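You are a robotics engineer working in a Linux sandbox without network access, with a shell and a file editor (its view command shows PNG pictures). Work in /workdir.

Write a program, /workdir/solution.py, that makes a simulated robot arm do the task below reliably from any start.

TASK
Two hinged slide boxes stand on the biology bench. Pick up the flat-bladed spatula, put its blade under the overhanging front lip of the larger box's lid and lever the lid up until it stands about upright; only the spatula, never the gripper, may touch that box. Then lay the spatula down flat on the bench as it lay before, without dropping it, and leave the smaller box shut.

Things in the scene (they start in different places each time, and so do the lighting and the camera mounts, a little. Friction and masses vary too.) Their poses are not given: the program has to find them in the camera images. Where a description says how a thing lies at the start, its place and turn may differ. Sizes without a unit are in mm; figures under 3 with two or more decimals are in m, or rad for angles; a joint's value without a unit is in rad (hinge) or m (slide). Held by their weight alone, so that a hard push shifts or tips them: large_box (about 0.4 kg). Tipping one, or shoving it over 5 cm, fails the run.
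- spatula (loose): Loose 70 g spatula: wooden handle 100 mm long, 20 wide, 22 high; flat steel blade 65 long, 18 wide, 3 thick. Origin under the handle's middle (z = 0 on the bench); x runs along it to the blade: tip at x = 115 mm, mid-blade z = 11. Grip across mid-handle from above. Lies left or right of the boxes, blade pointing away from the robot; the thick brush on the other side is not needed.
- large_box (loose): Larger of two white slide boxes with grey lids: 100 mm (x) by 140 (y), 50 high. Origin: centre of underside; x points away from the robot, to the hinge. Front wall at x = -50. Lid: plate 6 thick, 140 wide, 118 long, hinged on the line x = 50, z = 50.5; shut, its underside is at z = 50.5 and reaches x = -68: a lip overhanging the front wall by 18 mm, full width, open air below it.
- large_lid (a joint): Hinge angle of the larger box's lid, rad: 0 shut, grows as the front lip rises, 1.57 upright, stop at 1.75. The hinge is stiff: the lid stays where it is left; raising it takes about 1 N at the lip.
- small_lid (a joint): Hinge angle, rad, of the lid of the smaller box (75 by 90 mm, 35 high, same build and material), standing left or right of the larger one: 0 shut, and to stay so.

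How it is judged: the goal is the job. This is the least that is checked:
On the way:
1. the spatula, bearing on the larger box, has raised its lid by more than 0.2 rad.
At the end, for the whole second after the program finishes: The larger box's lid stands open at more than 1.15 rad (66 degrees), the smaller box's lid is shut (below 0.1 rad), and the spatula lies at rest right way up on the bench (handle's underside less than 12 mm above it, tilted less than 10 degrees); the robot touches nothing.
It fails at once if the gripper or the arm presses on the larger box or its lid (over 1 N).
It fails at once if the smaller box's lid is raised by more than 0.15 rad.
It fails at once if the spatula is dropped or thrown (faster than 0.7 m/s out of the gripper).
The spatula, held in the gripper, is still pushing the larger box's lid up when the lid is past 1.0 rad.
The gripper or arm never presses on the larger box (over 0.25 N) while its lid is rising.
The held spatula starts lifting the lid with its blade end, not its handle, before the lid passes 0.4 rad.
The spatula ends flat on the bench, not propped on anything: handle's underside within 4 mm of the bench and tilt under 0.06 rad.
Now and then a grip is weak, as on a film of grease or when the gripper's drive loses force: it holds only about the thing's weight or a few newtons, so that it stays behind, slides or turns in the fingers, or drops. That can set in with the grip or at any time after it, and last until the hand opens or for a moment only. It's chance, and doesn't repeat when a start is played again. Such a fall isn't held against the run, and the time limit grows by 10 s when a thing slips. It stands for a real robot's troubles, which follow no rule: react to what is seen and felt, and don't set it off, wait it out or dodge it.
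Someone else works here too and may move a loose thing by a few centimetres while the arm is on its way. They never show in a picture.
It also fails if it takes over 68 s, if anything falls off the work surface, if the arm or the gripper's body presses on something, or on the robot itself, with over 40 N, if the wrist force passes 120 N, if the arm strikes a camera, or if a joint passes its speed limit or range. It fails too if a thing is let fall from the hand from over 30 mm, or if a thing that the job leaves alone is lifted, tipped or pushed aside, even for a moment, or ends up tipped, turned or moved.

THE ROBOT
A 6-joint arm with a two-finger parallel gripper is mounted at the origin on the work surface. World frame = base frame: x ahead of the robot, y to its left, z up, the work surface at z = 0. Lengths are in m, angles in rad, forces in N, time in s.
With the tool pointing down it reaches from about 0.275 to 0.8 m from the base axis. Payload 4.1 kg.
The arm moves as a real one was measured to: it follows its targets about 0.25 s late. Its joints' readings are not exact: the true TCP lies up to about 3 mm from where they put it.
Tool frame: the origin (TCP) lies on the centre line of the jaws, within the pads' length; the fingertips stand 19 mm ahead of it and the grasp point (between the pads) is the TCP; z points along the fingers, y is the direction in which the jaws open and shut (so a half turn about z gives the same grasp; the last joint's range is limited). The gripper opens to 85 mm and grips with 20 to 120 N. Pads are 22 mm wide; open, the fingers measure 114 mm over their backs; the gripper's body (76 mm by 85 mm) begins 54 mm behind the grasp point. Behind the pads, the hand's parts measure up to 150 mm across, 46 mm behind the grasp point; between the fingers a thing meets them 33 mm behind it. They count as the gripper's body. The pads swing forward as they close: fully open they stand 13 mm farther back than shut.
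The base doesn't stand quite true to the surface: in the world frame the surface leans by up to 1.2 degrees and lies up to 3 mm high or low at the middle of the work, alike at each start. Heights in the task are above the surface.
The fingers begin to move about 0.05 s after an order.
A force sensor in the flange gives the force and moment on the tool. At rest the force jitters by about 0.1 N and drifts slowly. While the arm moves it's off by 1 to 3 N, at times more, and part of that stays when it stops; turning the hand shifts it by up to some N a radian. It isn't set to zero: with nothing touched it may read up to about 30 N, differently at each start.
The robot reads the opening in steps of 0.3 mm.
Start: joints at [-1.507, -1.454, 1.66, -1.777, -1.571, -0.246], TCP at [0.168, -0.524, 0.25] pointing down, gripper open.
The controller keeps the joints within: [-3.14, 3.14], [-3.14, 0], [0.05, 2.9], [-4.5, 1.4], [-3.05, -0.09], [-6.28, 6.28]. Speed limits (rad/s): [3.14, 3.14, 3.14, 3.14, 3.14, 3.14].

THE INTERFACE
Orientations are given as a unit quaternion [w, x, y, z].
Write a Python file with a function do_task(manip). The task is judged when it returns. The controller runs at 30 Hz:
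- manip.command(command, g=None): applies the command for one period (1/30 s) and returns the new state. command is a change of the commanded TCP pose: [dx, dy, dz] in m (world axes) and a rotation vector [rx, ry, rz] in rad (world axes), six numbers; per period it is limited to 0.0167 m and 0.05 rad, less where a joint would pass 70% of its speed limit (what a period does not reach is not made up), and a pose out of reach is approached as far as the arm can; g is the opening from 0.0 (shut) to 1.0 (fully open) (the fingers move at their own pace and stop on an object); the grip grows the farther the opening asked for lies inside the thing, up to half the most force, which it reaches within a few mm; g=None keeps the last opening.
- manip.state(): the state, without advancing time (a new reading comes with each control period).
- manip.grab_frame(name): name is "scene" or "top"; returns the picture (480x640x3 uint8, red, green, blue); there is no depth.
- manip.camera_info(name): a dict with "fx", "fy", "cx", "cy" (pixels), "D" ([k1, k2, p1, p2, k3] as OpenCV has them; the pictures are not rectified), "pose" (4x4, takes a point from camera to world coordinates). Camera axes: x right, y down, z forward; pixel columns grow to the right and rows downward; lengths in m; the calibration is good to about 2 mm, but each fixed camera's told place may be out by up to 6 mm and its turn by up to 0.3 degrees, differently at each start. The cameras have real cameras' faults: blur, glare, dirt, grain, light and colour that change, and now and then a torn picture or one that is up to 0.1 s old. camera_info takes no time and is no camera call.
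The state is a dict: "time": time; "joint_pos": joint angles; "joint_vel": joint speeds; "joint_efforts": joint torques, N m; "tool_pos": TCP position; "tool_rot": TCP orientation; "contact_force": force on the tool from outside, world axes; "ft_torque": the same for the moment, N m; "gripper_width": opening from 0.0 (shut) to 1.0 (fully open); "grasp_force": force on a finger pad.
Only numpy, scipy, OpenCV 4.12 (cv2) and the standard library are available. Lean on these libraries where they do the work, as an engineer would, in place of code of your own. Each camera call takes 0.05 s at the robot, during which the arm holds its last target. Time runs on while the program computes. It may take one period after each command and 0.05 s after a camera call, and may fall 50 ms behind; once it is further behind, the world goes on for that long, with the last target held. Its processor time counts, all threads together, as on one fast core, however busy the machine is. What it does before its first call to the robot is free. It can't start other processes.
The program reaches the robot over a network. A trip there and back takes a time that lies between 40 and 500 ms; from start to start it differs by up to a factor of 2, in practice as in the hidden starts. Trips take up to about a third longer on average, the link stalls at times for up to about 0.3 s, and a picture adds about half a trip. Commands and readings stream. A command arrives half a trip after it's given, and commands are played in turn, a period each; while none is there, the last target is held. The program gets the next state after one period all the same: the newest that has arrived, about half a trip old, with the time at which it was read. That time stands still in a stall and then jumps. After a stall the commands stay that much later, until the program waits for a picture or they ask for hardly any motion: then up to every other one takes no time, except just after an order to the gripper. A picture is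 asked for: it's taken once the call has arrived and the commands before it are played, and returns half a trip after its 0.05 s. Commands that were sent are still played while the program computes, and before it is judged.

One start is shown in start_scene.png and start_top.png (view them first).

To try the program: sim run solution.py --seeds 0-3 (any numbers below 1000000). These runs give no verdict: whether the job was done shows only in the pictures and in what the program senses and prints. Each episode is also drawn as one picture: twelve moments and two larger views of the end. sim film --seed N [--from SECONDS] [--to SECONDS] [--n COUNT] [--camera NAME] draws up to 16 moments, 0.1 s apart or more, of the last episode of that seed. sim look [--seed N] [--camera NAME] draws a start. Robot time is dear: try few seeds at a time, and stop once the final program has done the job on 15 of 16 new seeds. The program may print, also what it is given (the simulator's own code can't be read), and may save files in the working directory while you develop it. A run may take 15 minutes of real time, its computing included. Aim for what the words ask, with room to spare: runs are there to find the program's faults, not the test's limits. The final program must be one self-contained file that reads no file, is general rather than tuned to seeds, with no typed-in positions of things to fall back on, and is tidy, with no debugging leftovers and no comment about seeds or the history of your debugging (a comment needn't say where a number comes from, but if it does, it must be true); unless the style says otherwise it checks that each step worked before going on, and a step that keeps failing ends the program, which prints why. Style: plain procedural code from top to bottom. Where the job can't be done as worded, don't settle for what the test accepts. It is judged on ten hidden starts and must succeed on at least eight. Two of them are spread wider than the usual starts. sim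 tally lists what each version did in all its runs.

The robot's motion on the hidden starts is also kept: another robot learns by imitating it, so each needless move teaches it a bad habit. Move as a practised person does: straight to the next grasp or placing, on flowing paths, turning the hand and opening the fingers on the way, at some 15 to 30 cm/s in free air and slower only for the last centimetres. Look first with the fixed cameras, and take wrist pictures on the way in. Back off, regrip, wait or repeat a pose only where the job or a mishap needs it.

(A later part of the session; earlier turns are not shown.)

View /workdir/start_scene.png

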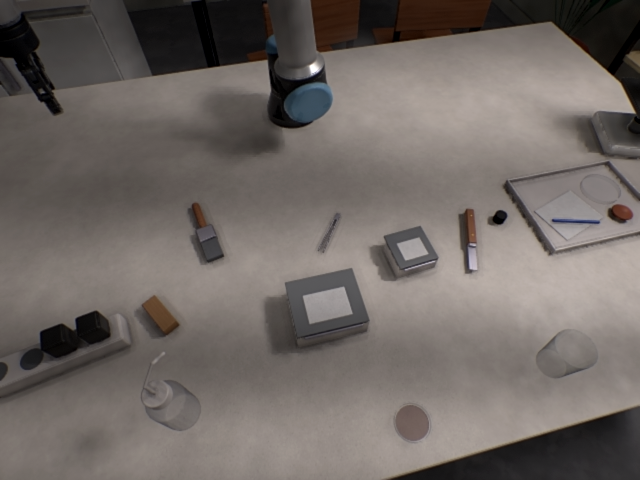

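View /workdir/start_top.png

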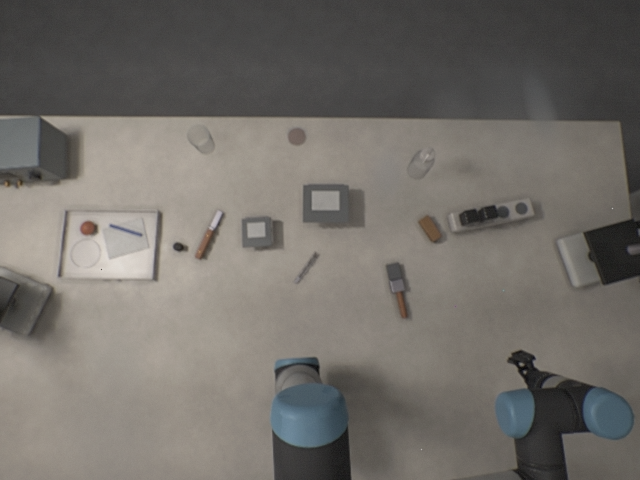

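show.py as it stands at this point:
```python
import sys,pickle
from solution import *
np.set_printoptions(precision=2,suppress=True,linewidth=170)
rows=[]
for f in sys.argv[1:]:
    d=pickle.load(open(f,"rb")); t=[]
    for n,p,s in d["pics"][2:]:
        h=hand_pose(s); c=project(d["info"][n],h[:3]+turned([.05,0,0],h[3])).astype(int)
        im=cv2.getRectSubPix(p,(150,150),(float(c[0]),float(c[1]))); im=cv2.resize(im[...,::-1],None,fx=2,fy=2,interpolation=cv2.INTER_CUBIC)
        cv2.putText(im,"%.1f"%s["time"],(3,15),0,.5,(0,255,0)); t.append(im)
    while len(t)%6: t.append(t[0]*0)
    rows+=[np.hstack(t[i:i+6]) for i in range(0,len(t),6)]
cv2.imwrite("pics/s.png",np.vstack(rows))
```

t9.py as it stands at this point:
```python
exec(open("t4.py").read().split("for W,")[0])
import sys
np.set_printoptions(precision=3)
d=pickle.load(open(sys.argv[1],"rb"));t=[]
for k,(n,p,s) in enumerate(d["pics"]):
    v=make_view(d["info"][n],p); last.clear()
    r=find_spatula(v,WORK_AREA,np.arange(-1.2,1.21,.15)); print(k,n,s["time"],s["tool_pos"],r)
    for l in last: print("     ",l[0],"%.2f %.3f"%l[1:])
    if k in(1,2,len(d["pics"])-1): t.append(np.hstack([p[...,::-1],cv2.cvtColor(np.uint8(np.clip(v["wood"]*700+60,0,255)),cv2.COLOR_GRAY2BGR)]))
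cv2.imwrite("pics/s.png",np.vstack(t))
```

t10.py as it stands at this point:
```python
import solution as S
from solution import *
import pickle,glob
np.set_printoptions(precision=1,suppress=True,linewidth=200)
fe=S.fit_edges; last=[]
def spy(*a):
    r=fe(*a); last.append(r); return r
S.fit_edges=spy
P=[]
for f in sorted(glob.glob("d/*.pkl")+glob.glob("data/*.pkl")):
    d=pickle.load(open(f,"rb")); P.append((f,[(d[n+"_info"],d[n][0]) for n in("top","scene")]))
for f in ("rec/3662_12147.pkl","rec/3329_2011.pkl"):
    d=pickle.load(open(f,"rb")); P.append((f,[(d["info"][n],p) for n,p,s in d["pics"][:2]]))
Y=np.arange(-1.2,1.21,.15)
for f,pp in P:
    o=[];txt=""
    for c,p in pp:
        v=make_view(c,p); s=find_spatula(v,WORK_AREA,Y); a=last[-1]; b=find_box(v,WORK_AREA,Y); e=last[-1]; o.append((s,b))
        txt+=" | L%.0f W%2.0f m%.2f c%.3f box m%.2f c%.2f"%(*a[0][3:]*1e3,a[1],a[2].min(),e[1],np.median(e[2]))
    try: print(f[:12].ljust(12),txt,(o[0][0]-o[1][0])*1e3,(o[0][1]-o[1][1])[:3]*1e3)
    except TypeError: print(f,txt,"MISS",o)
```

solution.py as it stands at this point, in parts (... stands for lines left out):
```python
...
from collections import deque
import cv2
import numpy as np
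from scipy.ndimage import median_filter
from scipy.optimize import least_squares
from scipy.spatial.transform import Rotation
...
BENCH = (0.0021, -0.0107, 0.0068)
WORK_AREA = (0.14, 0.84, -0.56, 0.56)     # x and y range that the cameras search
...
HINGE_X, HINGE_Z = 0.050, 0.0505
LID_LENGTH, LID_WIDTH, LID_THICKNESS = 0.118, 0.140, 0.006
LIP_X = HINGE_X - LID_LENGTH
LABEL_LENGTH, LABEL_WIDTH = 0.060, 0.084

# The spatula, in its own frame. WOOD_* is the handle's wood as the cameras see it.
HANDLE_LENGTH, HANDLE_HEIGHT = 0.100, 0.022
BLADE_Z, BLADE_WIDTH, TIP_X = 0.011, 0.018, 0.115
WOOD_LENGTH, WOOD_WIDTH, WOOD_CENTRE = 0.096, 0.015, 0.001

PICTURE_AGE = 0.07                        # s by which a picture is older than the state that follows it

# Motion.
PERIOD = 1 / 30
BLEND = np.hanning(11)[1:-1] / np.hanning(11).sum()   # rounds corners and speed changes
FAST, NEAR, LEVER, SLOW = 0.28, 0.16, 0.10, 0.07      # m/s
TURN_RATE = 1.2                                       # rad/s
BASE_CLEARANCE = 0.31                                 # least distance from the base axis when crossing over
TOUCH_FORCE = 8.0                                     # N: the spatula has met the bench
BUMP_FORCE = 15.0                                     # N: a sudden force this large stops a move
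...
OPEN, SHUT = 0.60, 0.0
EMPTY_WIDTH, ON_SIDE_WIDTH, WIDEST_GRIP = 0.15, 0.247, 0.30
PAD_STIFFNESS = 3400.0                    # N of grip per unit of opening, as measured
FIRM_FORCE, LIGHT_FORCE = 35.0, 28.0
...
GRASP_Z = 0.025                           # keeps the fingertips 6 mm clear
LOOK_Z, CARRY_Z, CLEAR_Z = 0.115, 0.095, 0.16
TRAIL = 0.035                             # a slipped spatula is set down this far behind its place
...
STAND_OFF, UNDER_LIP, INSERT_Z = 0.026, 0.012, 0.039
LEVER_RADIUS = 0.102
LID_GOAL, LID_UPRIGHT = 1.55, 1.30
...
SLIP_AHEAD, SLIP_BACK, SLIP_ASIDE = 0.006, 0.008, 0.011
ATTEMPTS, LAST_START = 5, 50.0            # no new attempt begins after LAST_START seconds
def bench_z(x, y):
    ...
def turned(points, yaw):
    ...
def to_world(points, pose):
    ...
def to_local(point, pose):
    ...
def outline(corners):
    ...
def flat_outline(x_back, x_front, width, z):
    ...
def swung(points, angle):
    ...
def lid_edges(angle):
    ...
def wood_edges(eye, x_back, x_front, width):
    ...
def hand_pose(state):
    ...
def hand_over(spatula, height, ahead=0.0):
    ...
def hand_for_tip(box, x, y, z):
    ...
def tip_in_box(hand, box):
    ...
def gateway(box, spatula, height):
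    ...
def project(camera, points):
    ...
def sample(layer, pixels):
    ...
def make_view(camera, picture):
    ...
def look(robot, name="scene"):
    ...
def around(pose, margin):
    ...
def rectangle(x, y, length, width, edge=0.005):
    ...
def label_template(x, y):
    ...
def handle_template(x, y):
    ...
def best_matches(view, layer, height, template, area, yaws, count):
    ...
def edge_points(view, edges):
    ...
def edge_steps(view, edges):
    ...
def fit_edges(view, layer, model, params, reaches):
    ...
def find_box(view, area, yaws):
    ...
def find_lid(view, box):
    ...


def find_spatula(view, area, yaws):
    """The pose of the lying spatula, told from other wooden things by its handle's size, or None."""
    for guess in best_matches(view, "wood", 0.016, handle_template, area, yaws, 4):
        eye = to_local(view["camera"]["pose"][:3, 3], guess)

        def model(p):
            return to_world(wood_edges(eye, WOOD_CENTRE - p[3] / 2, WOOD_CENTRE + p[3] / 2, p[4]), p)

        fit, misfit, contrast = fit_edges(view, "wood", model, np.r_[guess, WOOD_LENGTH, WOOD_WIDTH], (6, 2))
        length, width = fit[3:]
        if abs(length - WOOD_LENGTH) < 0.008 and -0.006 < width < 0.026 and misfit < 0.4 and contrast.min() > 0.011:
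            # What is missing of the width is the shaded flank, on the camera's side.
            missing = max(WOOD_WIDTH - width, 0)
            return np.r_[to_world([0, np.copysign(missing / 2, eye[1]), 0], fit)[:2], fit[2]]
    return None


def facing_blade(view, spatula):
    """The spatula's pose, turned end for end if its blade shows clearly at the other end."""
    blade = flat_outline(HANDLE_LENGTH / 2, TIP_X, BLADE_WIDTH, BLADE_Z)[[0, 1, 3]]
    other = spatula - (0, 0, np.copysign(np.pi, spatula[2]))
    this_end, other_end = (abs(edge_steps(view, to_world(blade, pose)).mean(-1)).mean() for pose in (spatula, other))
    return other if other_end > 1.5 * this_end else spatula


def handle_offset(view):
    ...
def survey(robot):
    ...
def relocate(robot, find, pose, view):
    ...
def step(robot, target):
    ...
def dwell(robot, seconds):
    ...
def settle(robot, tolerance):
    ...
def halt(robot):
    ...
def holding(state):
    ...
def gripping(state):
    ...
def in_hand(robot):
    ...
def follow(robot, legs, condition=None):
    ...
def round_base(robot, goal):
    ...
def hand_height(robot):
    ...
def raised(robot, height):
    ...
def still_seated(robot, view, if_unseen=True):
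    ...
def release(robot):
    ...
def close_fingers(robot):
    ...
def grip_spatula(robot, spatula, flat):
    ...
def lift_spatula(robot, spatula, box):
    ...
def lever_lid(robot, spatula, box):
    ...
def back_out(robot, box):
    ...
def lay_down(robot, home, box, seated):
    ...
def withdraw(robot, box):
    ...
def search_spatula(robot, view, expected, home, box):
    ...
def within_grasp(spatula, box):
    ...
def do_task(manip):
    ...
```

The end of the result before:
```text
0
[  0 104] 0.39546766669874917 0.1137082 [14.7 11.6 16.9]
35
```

```bash
cd /workdir; awk 'length>120{print FNR}' solution.py; sim run solution.py --seeds 203 | grep -v drawn; sim run solution.py --seeds 400-407 | grep -v drawn
```

```text
seed 203: ran (18.67 s, 0.23 s of it while the program computed)
  peaks (forces smoothed over 0.04 s; joint_speed as a share of its limit): {'wrist_N': 5.36, 'joint_speed': 0.26}; upsets: ['spatula was moved 23 mm at 3.8 s']
  printed:
    Giving up: neither camera shows the spatula.
1 run
seed 400: ran (14.67 s, 0.05 s of it while the program computed)
  peaks (forces smoothed over 0.04 s; joint_speed as a share of its limit): {'wrist_N': 7.82, 'joint_speed': 0.21}
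  printed:
    The lid stands at 1.48 rad and the spatula is back in its place.
seed 401: ran (15.27 s, 0.05 s of it while the program computed)
  peaks (forces smoothed over 0.04 s; joint_speed as a share of its limit): {'wrist_N': 11.91, 'joint_speed': 0.18}; upsets: ['spatula was moved 19 mm at 1.8 s']
  printed:
    The lid stands at 1.40 rad and the spatula is back in its place.
seed 402: ran (19.07 s, 0.05 s of it while the program computed)
  peaks (forces smoothed over 0.04 s; joint_speed as a share of its limit): {'wrist_N': 36.24, 'joint_speed': 0.21}; upsets: ['spatula was moved 20 mm at 0.8 s']
  printed:
    Stopped a move: the grip gave way.
    The lid stands at 1.50 rad and the spatula is back in its place.
seed 403: ran (18.04 s, 0.05 s of it while the program computed)
  peaks (forces smoothed over 0.04 s; joint_speed as a share of its limit): {'wrist_N': 7.85, 'joint_speed': 0.28}; upsets: ['spatula was moved 28 mm at 3.3 s']
  printed:
    The lid stands at 1.48 rad and the spatula is back in its place.
seed 404: ran (17.04 s, 0.11 s of it while the program computed)
  peaks (forces smoothed over 0.04 s; joint_speed as a share of its limit): {'wrist_N': 6.07, 'joint_speed': 0.25}; upsets: ['spatula was moved 27 mm at 1.6 s']
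  printed:
    The lid stands at 1.50 rad and the spatula is back in its place.
seed 405: ran (14.32 s)
  peaks (forces smoothed over 0.04 s; joint_speed as a share of its limit): {'wrist_N': 8.18, 'joint_speed': 0.23}
  printed:
    The lid stands at 1.45 rad and the spatula is back in its place.
seed 406: ran (15.14 s, 0.05 s of it while the program computed)
  peaks (forces smoothed over 0.04 s; joint_speed as a share of its limit): {'wrist_N': 9.46, 'joint_speed': 0.29}
  printed:
    The lid stands at 1.50 rad and the spatula is back in its place.
seed 407: ran (15.44 s, 0.05 s of it while the program computed)
  peaks (forces smoothed over 0.04 s; joint_speed as a share of its limit): {'wrist_N': 10.28, 'joint_speed': 0.29}
  printed:
    The lid stands at 1.48 rad and the spatula is back in its place.
8 run
```

```bash
cd /workdir; cp $(ls -t pics/film_*_203.png | head -1) pics/a.png; python3 mkdev.py; sim run dev.py --seeds 203 | tee o.txt; f=$(grep -o "rec/[0-9_]*.pkl" o.txt); python3 t9.py $f 2>&1 | tail -3; sed -i 's/"%.2f %.3f"%l\[1:\]/l[1:]/' t9.py; python3 t9.py $f | tail -24; python3 show.py $f
```

View /workdir/pics/a.png

View /workdir/pics/s.png

```text
seed 203: ran (19.82 s, 0.34 s of it while the program computed)
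  peaks (forces smoothed over 0.04 s; joint_speed as a share of its limit): {'wrist_N': 5.1, 'joint_speed': 0.26}; upsets: ['spatula was moved 23 mm at 3.9 s']
  printed:
    The fingers did not get a firm grip on the handle.
    Giving up: neither camera shows the spatula.
    rec/3662_28165.pkl 14 [[0.3, 2.3, 0.0], [0.2, 3.2, 0.0], [0.8, 5.3, 0.0], [1.5, 1.5, 0.0], 'lid 1.48/0', [0.0, 3.3, 0.0]]
seed 203 drawn, picture: /workdir/pics/film_119_203.png
1 run
    for l in last: print("     ",l[0],"%.2f %.3f"%l[1:])
                                      ~~~~~~~~~~~^~~~~~
TypeError: only length-1 arrays can be converted to Python scalars
9 scene 12.7583 [0.53  0.137 0.163] None
      [ 0.397 -0.32  -0.135  0.077  0.011] (np.float64(0.07217979347416141), array([0.055, 0.06 , 0.058, 0.048], dtype=float32))
      [ 0.581 -0.387  0.372  0.089  0.032] (np.float64(0.08315206733629069), array([0.029, 0.048, 0.044, 0.037], dtype=float32))
      [ 0.438  0.201 -0.499  0.116  0.02 ] (np.float64(0.35400155659728144), array([0.037, 0.047, 0.054, 0.052], dtype=float32))
      [0.587 0.456 0.017 0.116 0.013] (np.float64(0.27856780997911595), array([0.02 , 0.035, 0.008, 0.026], dtype=float32))
10 scene 16.6333 [0.522 0.419 0.111] None
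      [ 0.581 -0.388  0.372  0.089  0.031] (np.float64(0.13029466209129204), array([0.031, 0.05 , 0.046, 0.037], dtype=float32))
      [ 0.398 -0.321 -0.124  0.077  0.011] (np.float64(0.07967165766174794), array([0.049, 0.052, 0.045, 0.042], dtype=float32))
      [ 0.548  0.42  -0.091  0.091 -0.001] (np.float64(0.0037031011035184615), array([0.003, 0.036, 0.   , 0.047], dtype=float32))
      [ 0.51   0.429 -0.389  0.094  0.002] (np.float64(0.11082553766799161), array([0.013, 0.027, 0.01 , 0.033], dtype=float32))
11 scene 16.9833 [0.521 0.419 0.114] [ 0.505  0.426 -0.394]
      [ 0.581 -0.388  0.372  0.089  0.031] (np.float64(0.10704695469470416), array([0.032, 0.05 , 0.045, 0.037], dtype=float32))
      [ 0.398 -0.321 -0.14   0.077  0.01 ] (np.float64(0.08836084856105111), array([0.046, 0.051, 0.046, 0.041], dtype=float32))
      [ 0.548  0.42  -0.09   0.091 -0.001] (np.float64(0.003109843179007428), array([0.003, 0.037, 0.   , 0.047], dtype=float32))
      [ 0.507  0.431 -0.394  0.1    0.005] (np.float64(0.18432618248347843), array([0.012, 0.029, 0.012, 0.026], dtype=float32))
12 scene 18.2667 [0.433 0.293 0.159] [ 0.549  0.412 -0.1  ]
      [ 0.582 -0.388  0.387  0.089  0.031] (np.float64(0.11137797823250162), array([0.032, 0.055, 0.051, 0.036], dtype=float32))
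      [ 0.398 -0.321 -0.119  0.077  0.011] (np.float64(0.08579257334007358), array([0.052, 0.05 , 0.041, 0.043], dtype=float32))
      [ 0.55   0.419 -0.1    0.096 -0.001] (np.float64(0.03957748811742612), array([0.021, 0.039, 0.034, 0.046], dtype=float32))
13 top 18.4333 [0.431 0.291 0.159] None
      [ 0.388 -0.309 -0.122  0.079  0.013] (np.float64(0.09311329081002348), array([0.051, 0.057, 0.045, 0.042], dtype=float32))
      [ 0.572 -0.378  0.373  0.08   0.033] (np.float64(0.052204828964900085), array([0.048, 0.05 , 0.048, 0.046], dtype=float32))
      [ 0.545  0.426 -0.091  0.083  0.013] (np.float64(0.0772820377029626), array([0.064, 0.034, 0.038, 0.056], dtype=float32))
      [0.431 0.321 1.134 0.102 0.008] (np.float64(0.3778372891755405), array([0.019, 0.019, 0.002, 0.012], dtype=float32))
```

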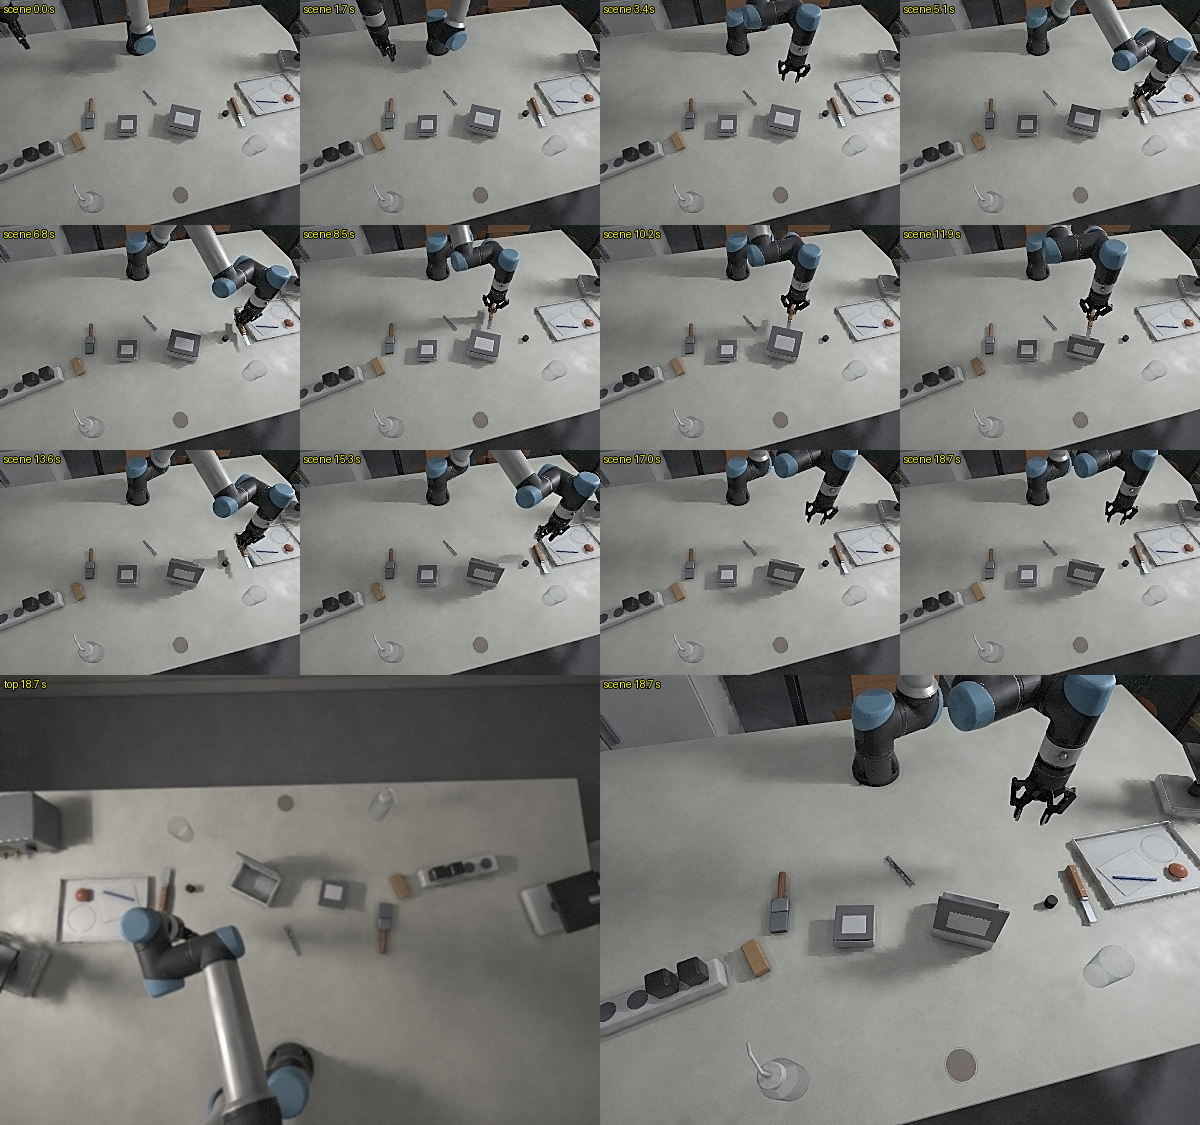

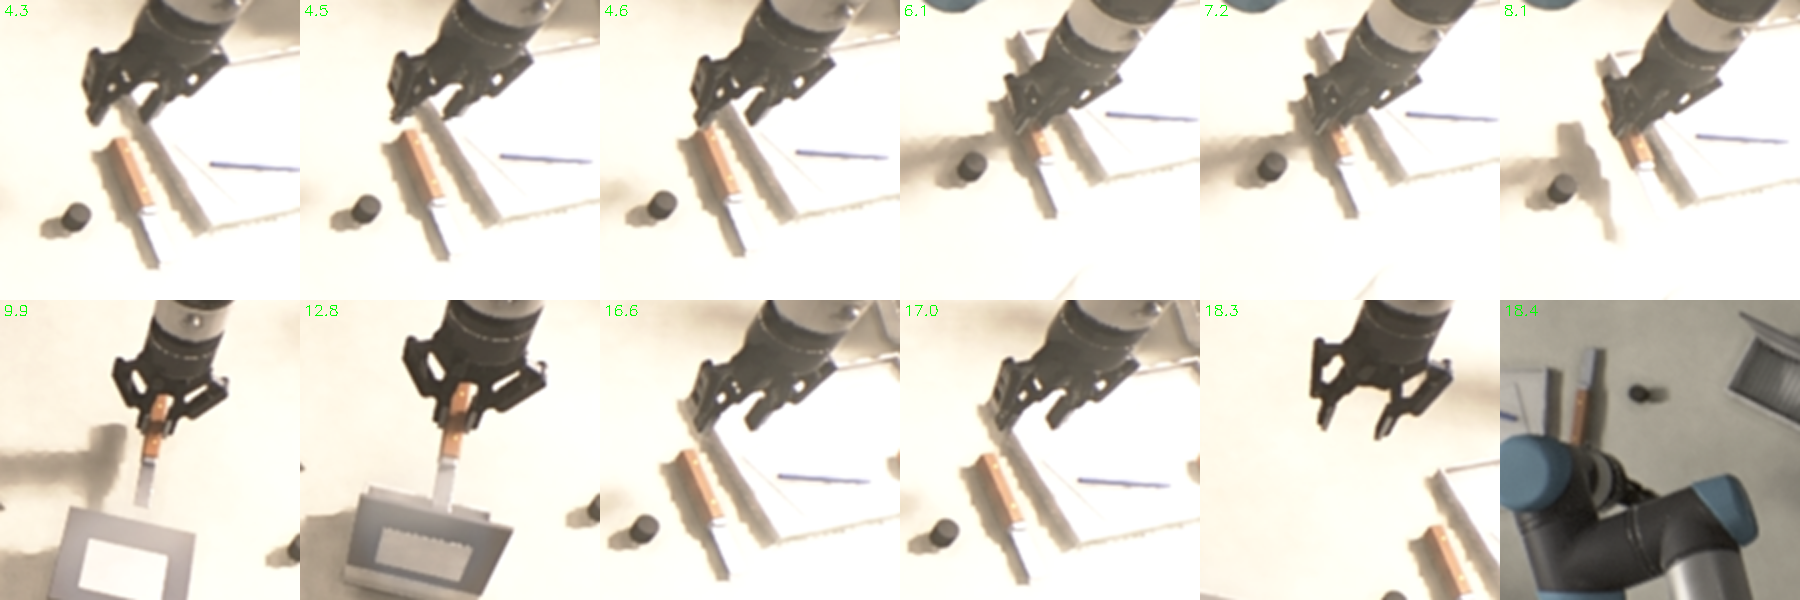

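```bash
cd /workdir; cp solution.py v2.py; python3 - <<'E'
s=open("solution.py").read()
a=s.index("        def model(p):");b=s.index("def facing_blade")
s=s[:a]+'''        # The flank on the camera's side may be lost in shade, so it only tells the width, not the place.
        near, outward = (3, 1) if eye[1] > 0 else (1, -1)

        def model(p):
            edges = wood_edges(eye, WOOD_CENTRE - p[3] / 2, WOOD_CENTRE + p[3] / 2, WOOD_WIDTH)
            edges[near, :, 1] += outward * (p[4] - WOOD_WIDTH)
            return to_world(edges, p)

        fit, misfit, contrast = fit_edges(view, "wood", model, np.r_[guess, WOOD_LENGTH, WOOD_WIDTH], (6, 2))
        right_size = abs(fit[3] - WOOD_LENGTH) < 0.008 and -0.006 < fit[4] < 0.026
        if right_size and misfit < 0.4 and np.delete(contrast, near).min() > 0.016:
            return fit[:3]
    return None


'''+s[b:]
s=s.replace("0.096, 0.015, 0.001","0.096, 0.016, 0.001")
open("solution.py","w").write(s)
E
cat > t13.py <<'E'
exec(open("t10.py").read().split("for f,pp in P")[0])
import v2
np.set_printoptions(precision=3)
I=[(f,c,p) for f,pp in P for c,p in pp]
for f in glob.glob("rec/*.pkl"):
    d=pickle.load(open(f,"rb")); I+=[(f+" %.1f"%s["time"],d["info"][n],p) for n,p,s in d["pics"][2:] if n=="scene" and s["gripper_width"]>.5]
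o=[];df=[];rej=[]
for f,c,p in I:
    v=make_view(c,p); last.clear(); r=find_spatula(v,WORK_AREA,Y); q=v2.find_spatula(v,WORK_AREA,Y)
    if r is None: print("miss",f,q); 
    else:
        a=last.pop(); o.append([*a[0][3:],a[1],a[2][[0,2]].min(),a[2][[1,3]].max()])
        if q is None or abs(r-q)[:2].max()>.004 or abs(r-q)[2]>.05: print("differs",f,r,q)
        else: df.append(r-q)
    rej+=[(l[2][[0,2]].min(),f,l[0]) for l in last if abs(l[0][3]-.096)<.008 and -.006<l[0][4]<.026 and l[1]<.4]
o=np.array(o);print(len(I),o.min(0),np.percentile(o,3,0),o.max(0),np.std(df,0)); print(sorted(rej,key=lambda x:-x[0])[:5])
E
python3 t13.py
```

```text
miss rec/3272_28136.pkl 15.1 None
miss rec/3272_28136.pkl 15.3 None
miss rec/3272_28136.pkl 16.5 None
miss rec/3272_28136.pkl 16.7 None
miss rec/3272_28136.pkl 16.9 None
miss rec/3272_28136.pkl 17.0 None
miss rec/3272_28136.pkl 17.8 None
miss rec/3272_28136.pkl 18.0 None
miss rec/3272_28136.pkl 18.4 None
miss rec/3272_1979.pkl 10.2 None
miss rec/3272_1979.pkl 10.3 None
miss rec/3272_1979.pkl 11.7 None
differs rec/3662_28165.pkl 16.6 [ 0.549  0.411 -0.093] None
differs rec/3662_28165.pkl 17.0 [ 0.549  0.411 -0.096] [ 0.505  0.426 -0.394]
differs rec/3662_12147.pkl 6.9 [ 0.549  0.41  -0.119] None
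miss rec/3642_1985.pkl 10.4 None
miss rec/3642_1985.pkl 10.6 None
miss rec/3642_1985.pkl 11.9 None
230 [ 0.092 -0.001  0.028  0.022  0.02 ] [ 0.093 -0.001  0.038  0.028  0.033] [0.098 0.02  0.172 0.086 0.086] [0.    0.001 0.003]
[]
```

```bash
cd /workdir; sim run solution.py --seeds 203 | grep -v drawn; sim run solution.py --seeds 500-507 | grep -v drawn; sim run solution.py --seeds 508-515 | grep -v drawn; sim tally | tail -6
python3 - <<'E'
import cv2,glob,numpy as np
t=[]
for s in range(500,516):
    im=cv2.imread(glob.glob(f"pics/film_*_{s}.png")[0])[675:,600:][90:400,60:540].copy(); cv2.putText(im,str(s),(5,300),0,.7,(0,255,0),2); t.append(im)
cv2.imwrite("pics/s.png",np.vstack([np.hstack(t[i:i+4]) for i in range(0,16,4)]))
E
```

View /workdir/pics/s.png

```text
seed 203: ran (16.65 s, 0.07 s of it while the program computed)
  peaks (forces smoothed over 0.04 s; joint_speed as a share of its limit): {'wrist_N': 5.38, 'joint_speed': 0.26}; upsets: ['spatula was moved 23 mm at 3.8 s']
  printed:
    The lid stands at 1.48 rad and the spatula is back in its place.
1 run
seed 500: ran (14.64 s, 0.05 s of it while the program computed)
  peaks (forces smoothed over 0.04 s; joint_speed as a share of its limit): {'wrist_N': 6.22, 'joint_speed': 0.21}; upsets: ['spatula was moved 22 mm at 1.6 s']
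  printed:
    The lid stands at 1.48 rad and the spatula is back in its place.
seed 501: ran (16.12 s, 0.05 s of it while the program computed)
  peaks (forces smoothed over 0.04 s; joint_speed as a share of its limit): {'wrist_N': 10.24, 'joint_speed': 0.29}
  printed:
    The spatula is not seen to sit in the fingers as it was gripped.
    The lid stands at 1.50 rad and the spatula is back in its place.
seed 502: ran (14.03 s, 0.05 s of it while the program computed)
  peaks (forces smoothed over 0.04 s; joint_speed as a share of its limit): {'wrist_N': 22.32, 'joint_speed': 0.21}; upsets: ['spatula was moved 20 mm at 1.5 s']
  printed:
    The lid stands at 1.45 rad and the spatula is back in its place.
seed 503: ran (13.71 s, 0.05 s of it while the program computed)
  peaks (forces smoothed over 0.04 s; joint_speed as a share of its limit): {'wrist_N': 9.93, 'joint_speed': 0.24}
  printed:
    The lid stands at 1.50 rad and the spatula is back in its place.
seed 504: ran (13.84 s, 0.05 s of it while the program computed)
  peaks (forces smoothed over 0.04 s; joint_speed as a share of its limit): {'wrist_N': 6.81, 'joint_speed': 0.21}
  printed:
    The lid stands at 1.50 rad and the spatula is back in its place.
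seed 505: ran (25.61 s, 0.06 s of it while the program computed)
  peaks (forces smoothed over 0.04 s; joint_speed as a share of its limit): {'wrist_N': 23.84, 'joint_speed': 0.37}
  printed:
    The fingers did not get a firm grip on the handle.
    Stopped a move: the grip gave way.
    The spatula is not seen to sit in the fingers as it was gripped.
    The lid stands at 1.50 rad and the spatula is back in its place.
seed 506: ran (17.22 s)
  peaks (forces smoothed over 0.04 s; joint_speed as a share of its limit): {'wrist_N': 6.23, 'joint_speed': 0.42}; upsets: ['spatula was moved 34 mm at 1.8 s']
  printed:
    The lid stands at 1.50 rad and the spatula is back in its place.
seed 507: ran (14.72 s, 0.05 s of it while the program computed)
  peaks (forces smoothed over 0.04 s; joint_speed as a share of its limit): {'wrist_N': 10.31, 'joint_speed': 0.34}
  printed:
    The lid stands at 1.50 rad and the spatula is back in its place.
8 run
seed 508: ran (15.1 s, 0.05 s of it while the program computed)
  peaks (forces smoothed over 0.04 s; joint_speed as a share of its limit): {'wrist_N': 7.33, 'joint_speed': 0.34}; upsets: ['spatula was moved 34 mm at 1.6 s']
  printed:
    The fingers did not get a firm grip on the handle.
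    The lid stands at 1.53 rad and the spatula is back in its place.
seed 509: ran (15.78 s, 0.06 s of it while the program computed)
  peaks (forces smoothed over 0.04 s; joint_speed as a share of its limit): {'wrist_N': 9.58, 'joint_speed': 0.28}
  printed:
    The lid stands at 1.48 rad and the spatula is back in its place.
seed 510: ran (15.76 s, 0.05 s of it while the program computed)
  peaks (forces smoothed over 0.04 s; joint_speed as a share of its limit): {'wrist_N': 7.13, 'joint_speed': 0.24}
  printed:
    The lid stands at 1.45 rad and the spatula is back in its place.
seed 511: ran (14.87 s, 0.06 s of it while the program computed)
  peaks (forces smoothed over 0.04 s; joint_speed as a share of its limit): {'wrist_N': 10.34, 'joint_speed': 0.51}
  printed:
    The lid stands at 1.50 rad and the spatula is back in its place.
seed 512: ran (16.42 s)
  peaks (forces smoothed over 0.04 s; joint_speed as a share of its limit): {'wrist_N': 11.5, 'joint_speed': 0.33}
  printed:
    The lid stands at 1.50 rad and the spatula is back in its place.
seed 513: ran (13.74 s, 0.05 s of it while the program computed)
  peaks (forces smoothed over 0.04 s; joint_speed as a share of its limit): {'wrist_N': 10.84, 'joint_speed': 0.24}; upsets: ['spatula was moved 31 mm at 1.7 s']
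  printed:
    The lid stands at 1.50 rad and the spatula is back in its place.
seed 514: ran (18.38 s, 0.08 s of it while the program computed)
  peaks (forces smoothed over 0.04 s; joint_speed as a share of its limit): {'wrist_N': 6.18, 'joint_speed': 0.28}
  printed:
    The spatula is not seen to sit in the fingers as it was gripped.
    The lid stands at 1.45 rad and the spatula is back in its place.
seed 515: ran (14.87 s, 0.06 s of it while the program computed)
  peaks (forces smoothed over 0.04 s; joint_speed as a share of its limit): {'wrist_N': 24.29, 'joint_speed': 0.44}
  printed:
    The lid stands at 1.45 rad and the spatula is back in its place.
8 run
version 13, solution.py: 8 runs, on seeds 200-207; peak wrist force 12 N, highest fall 0 mm, largest shift of a thing to be left alone 0 mm
version 14, dev.py: 1 runs, on seeds 203; peak wrist force 1 N, highest fall 0 mm, largest shift of a thing to be left alone 0 mm
version 15, grab.py: 36 runs, on seeds 300-335; peak wrist force 0 N, highest fall 0 mm, largest shift of a thing to be left alone 0 mm
version 16, solution.py: 9 runs, on seeds 203,400-407; peak wrist force 36 N, highest fall 0 mm, largest shift of a thing to be left alone 0 mm
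version 17, dev.py: 1 runs, on seeds 203; peak wrist force 5 N, highest fall 0 mm, largest shift of a thing to be left alone 0 mm
version 18, solution.py as it stands: 17 runs, on seeds 203,500-515; peak wrist force 24 N, highest fall 1 mm, largest shift of a thing to be left alone 0 mm
```

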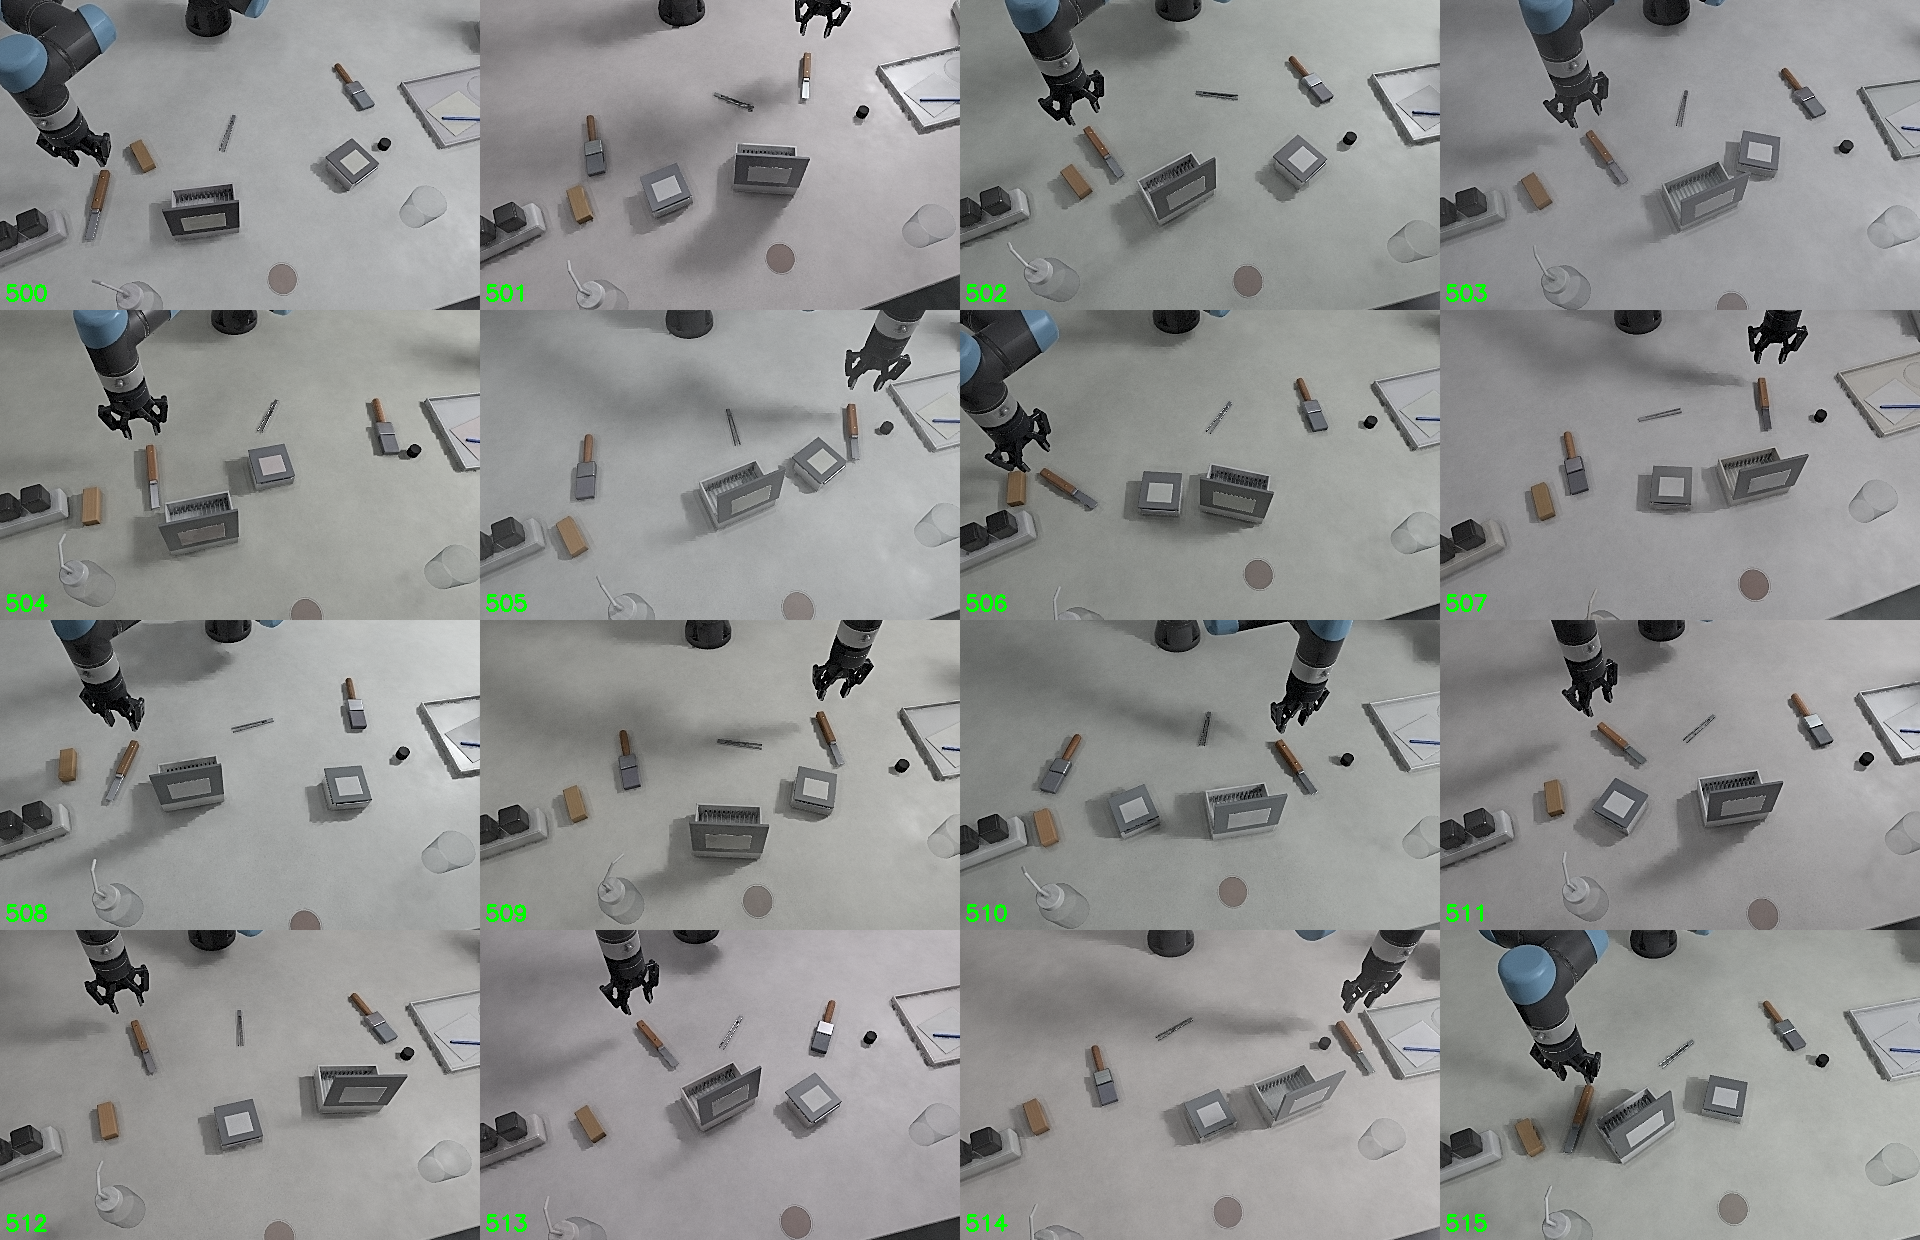

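```bash
cd /workdir; cp pics/film_*_515.png pics/a.png; python3 mkdev.py; sim run dev.py --seeds 515 | tee o.txt; f=$(grep -o "rec/[0-9_]*.pkl" o.txt); python3 show.py $f; python3 - $f <<'E'
import sys,pickle
from solution import *
d=pickle.load(open(sys.argv[1],"rb"));v=make_view(d["info"]["scene"],d["pics"][1][1]);Y=np.arange(-1.2,1.21,.15)
b=find_box(v,WORK_AREA,Y);s=find_spatula(v,WORK_AREA,Y);print(to_local(np.r_[s[:2],0],b),s[2]-b[2],to_local(to_world([.115,0,0],s),b))
F0=d["log"][0][2]["contact_force"]
for c,g,s in d["log"]:
    if np.linalg.norm(s["contact_force"]-F0)>5: print(round(s["time"],2),s["tool_pos"].round(3),(s["contact_force"]-F0).round(1),g,round(s["grasp_force"]))
E
```

View /workdir/pics/a.png

View /workdir/pics/s.png

```text
seed 515: ran (14.8 s, 0.11 s of it while the program computed)
  peaks (forces smoothed over 0.04 s; joint_speed as a share of its limit): {'wrist_N': 24.25, 'joint_speed': 0.44}
  printed:
    The lid stands at 1.45 rad and the spatula is back in its place.
    rec/3367_16766.pkl 9 [[1.0, 0.4, 0.0], [1.8, 3.0, 0.0], [4.1, 0.2, 0.0], 'lid 1.45/0', [2.2, -1.4, 0.0]]
seed 515 drawn, picture: /workdir/pics/film_137_515.png
1 run
[-0.10213739 -0.08207011  0.00550076] -0.6004009316372226 [-0.00724983 -0.14704205  0.        ]
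3.36 [ 0.545 -0.267  0.027] [-1.3  1.1 13.6] 0.6 5
3.38 [ 0.545 -0.268  0.026] [-2.2  0.2 21.3] 0.6 7
3.42 [ 0.545 -0.268  0.025] [-3.1 -1.8 25.7] 0.6 9
3.45 [ 0.546 -0.268  0.025] [-2.7 -2.6 25.3] 0.6 9
3.48 [ 0.546 -0.268  0.024] [-1.4 -2.4 21.3] 0.6 8
3.52 [ 0.546 -0.268  0.024] [-0.2 -1.3 15. ] 0.6 6
3.55 [ 0.545 -0.268  0.023] [ 0.8 -0.6 10.5] 0.6 5
3.58 [ 0.545 -0.268  0.022] [ 1.2 -0.9  8.9] 0.0 4
3.62 [ 0.545 -0.268  0.021] [ 1.  -1.1  8.5] 0.0 4
3.65 [ 0.545 -0.268  0.021] [ 0.4 -1.7  9.3] 0.0 4
3.68 [ 0.545 -0.268  0.021] [1.5 2.3 8.7] 0.0 4
4.02 [ 0.545 -0.267  0.02 ] [1.5 1.9 6.4] 0.0 62
4.05 [ 0.545 -0.267  0.02 ] [1.3 1.9 6.4] 0.0 62
4.08 [ 0.545 -0.267  0.02 ] [1.3 2.2 6.6] 0.0 62
4.12 [ 0.545 -0.267  0.02 ] [1.3 2.  6.8] 0.0 62
4.16 [ 0.545 -0.267  0.02 ] [1.3 2.  6.7] 0.0 62
4.18 [ 0.545 -0.267  0.02 ] [1.2 2.1 6.8] 0.0 62
4.22 [ 0.545 -0.267  0.02 ] [1.3 2.1 6.6] 0.0 62
4.25 [ 0.545 -0.267  0.02 ] [1.3 2.1 7. ] 0.0 62
4.28 [ 0.545 -0.267  0.02 ] [1.4 2.  6.7] 0.0 62
4.32 [ 0.545 -0.267  0.02 ] [1.9 1.7 5.6] 0.0 62
5.13 [ 0.518 -0.268  0.075] [ 4.   3.1 -1. ] 0.0 61
5.17 [ 0.513 -0.268  0.076] [ 3.3  3.1 -2.6] 0.0 61
5.2 [ 0.508 -0.27   0.077] [ 4.9  1.9 -2.4] 0.0 61
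5.23 [ 0.503 -0.271  0.078] [ 5.  -0.2 -3.4] 0.0 61
5.3 [ 0.49  -0.273  0.081] [ 2.4  1.5 -4.3] 0.0 61
5.4 [ 0.471 -0.278  0.084] [ 3.7  3.2 -1.3] 0.0 61
5.83 [ 0.424 -0.258  0.075] [ 4.4  2.5 -0.6] 0.0 61
7.08 [ 0.434 -0.225  0.049] [ 4.   3.2 -0.8] 0.0 61
7.32 [ 0.448 -0.234  0.049] [ 3.2  3.8 -1.4] 0.0 61
7.85 [ 0.467 -0.229  0.065] [ 3.7  2.9 -2.3] 0.0 61
8.15 [ 0.475 -0.225  0.091] [ 3.5  3.7 -1.9] 0.0 61
9.91 [ 0.558 -0.186  0.161] [ 3.   3.9 -1.1] 0.0 61
10.01 [ 0.55  -0.19   0.161] [ 4.1  3.7 -0.9] 0.0 61
10.04 [ 0.546 -0.193  0.161] [ 4.2  2.7 -1.3] 0.0 61
10.07 [ 0.54  -0.195  0.161] [ 4.   3.5 -1.3] 0.0 61
10.14 [ 0.529 -0.201  0.161] [ 4.3  2.6 -0.3] 0.0 61
10.18 [ 0.522 -0.204  0.162] [ 4.6  2.9 -0.9] 0.0 61
10.21 [ 0.515 -0.208  0.162] [ 4.1  2.2 -2. ] 0.0 61
10.28 [ 0.501 -0.215  0.162] [ 4.6  4.2 -1.1] 0.0 61
10.62 [ 0.454 -0.269  0.154] [1.5 4.8 0.2] 0.0 61
```

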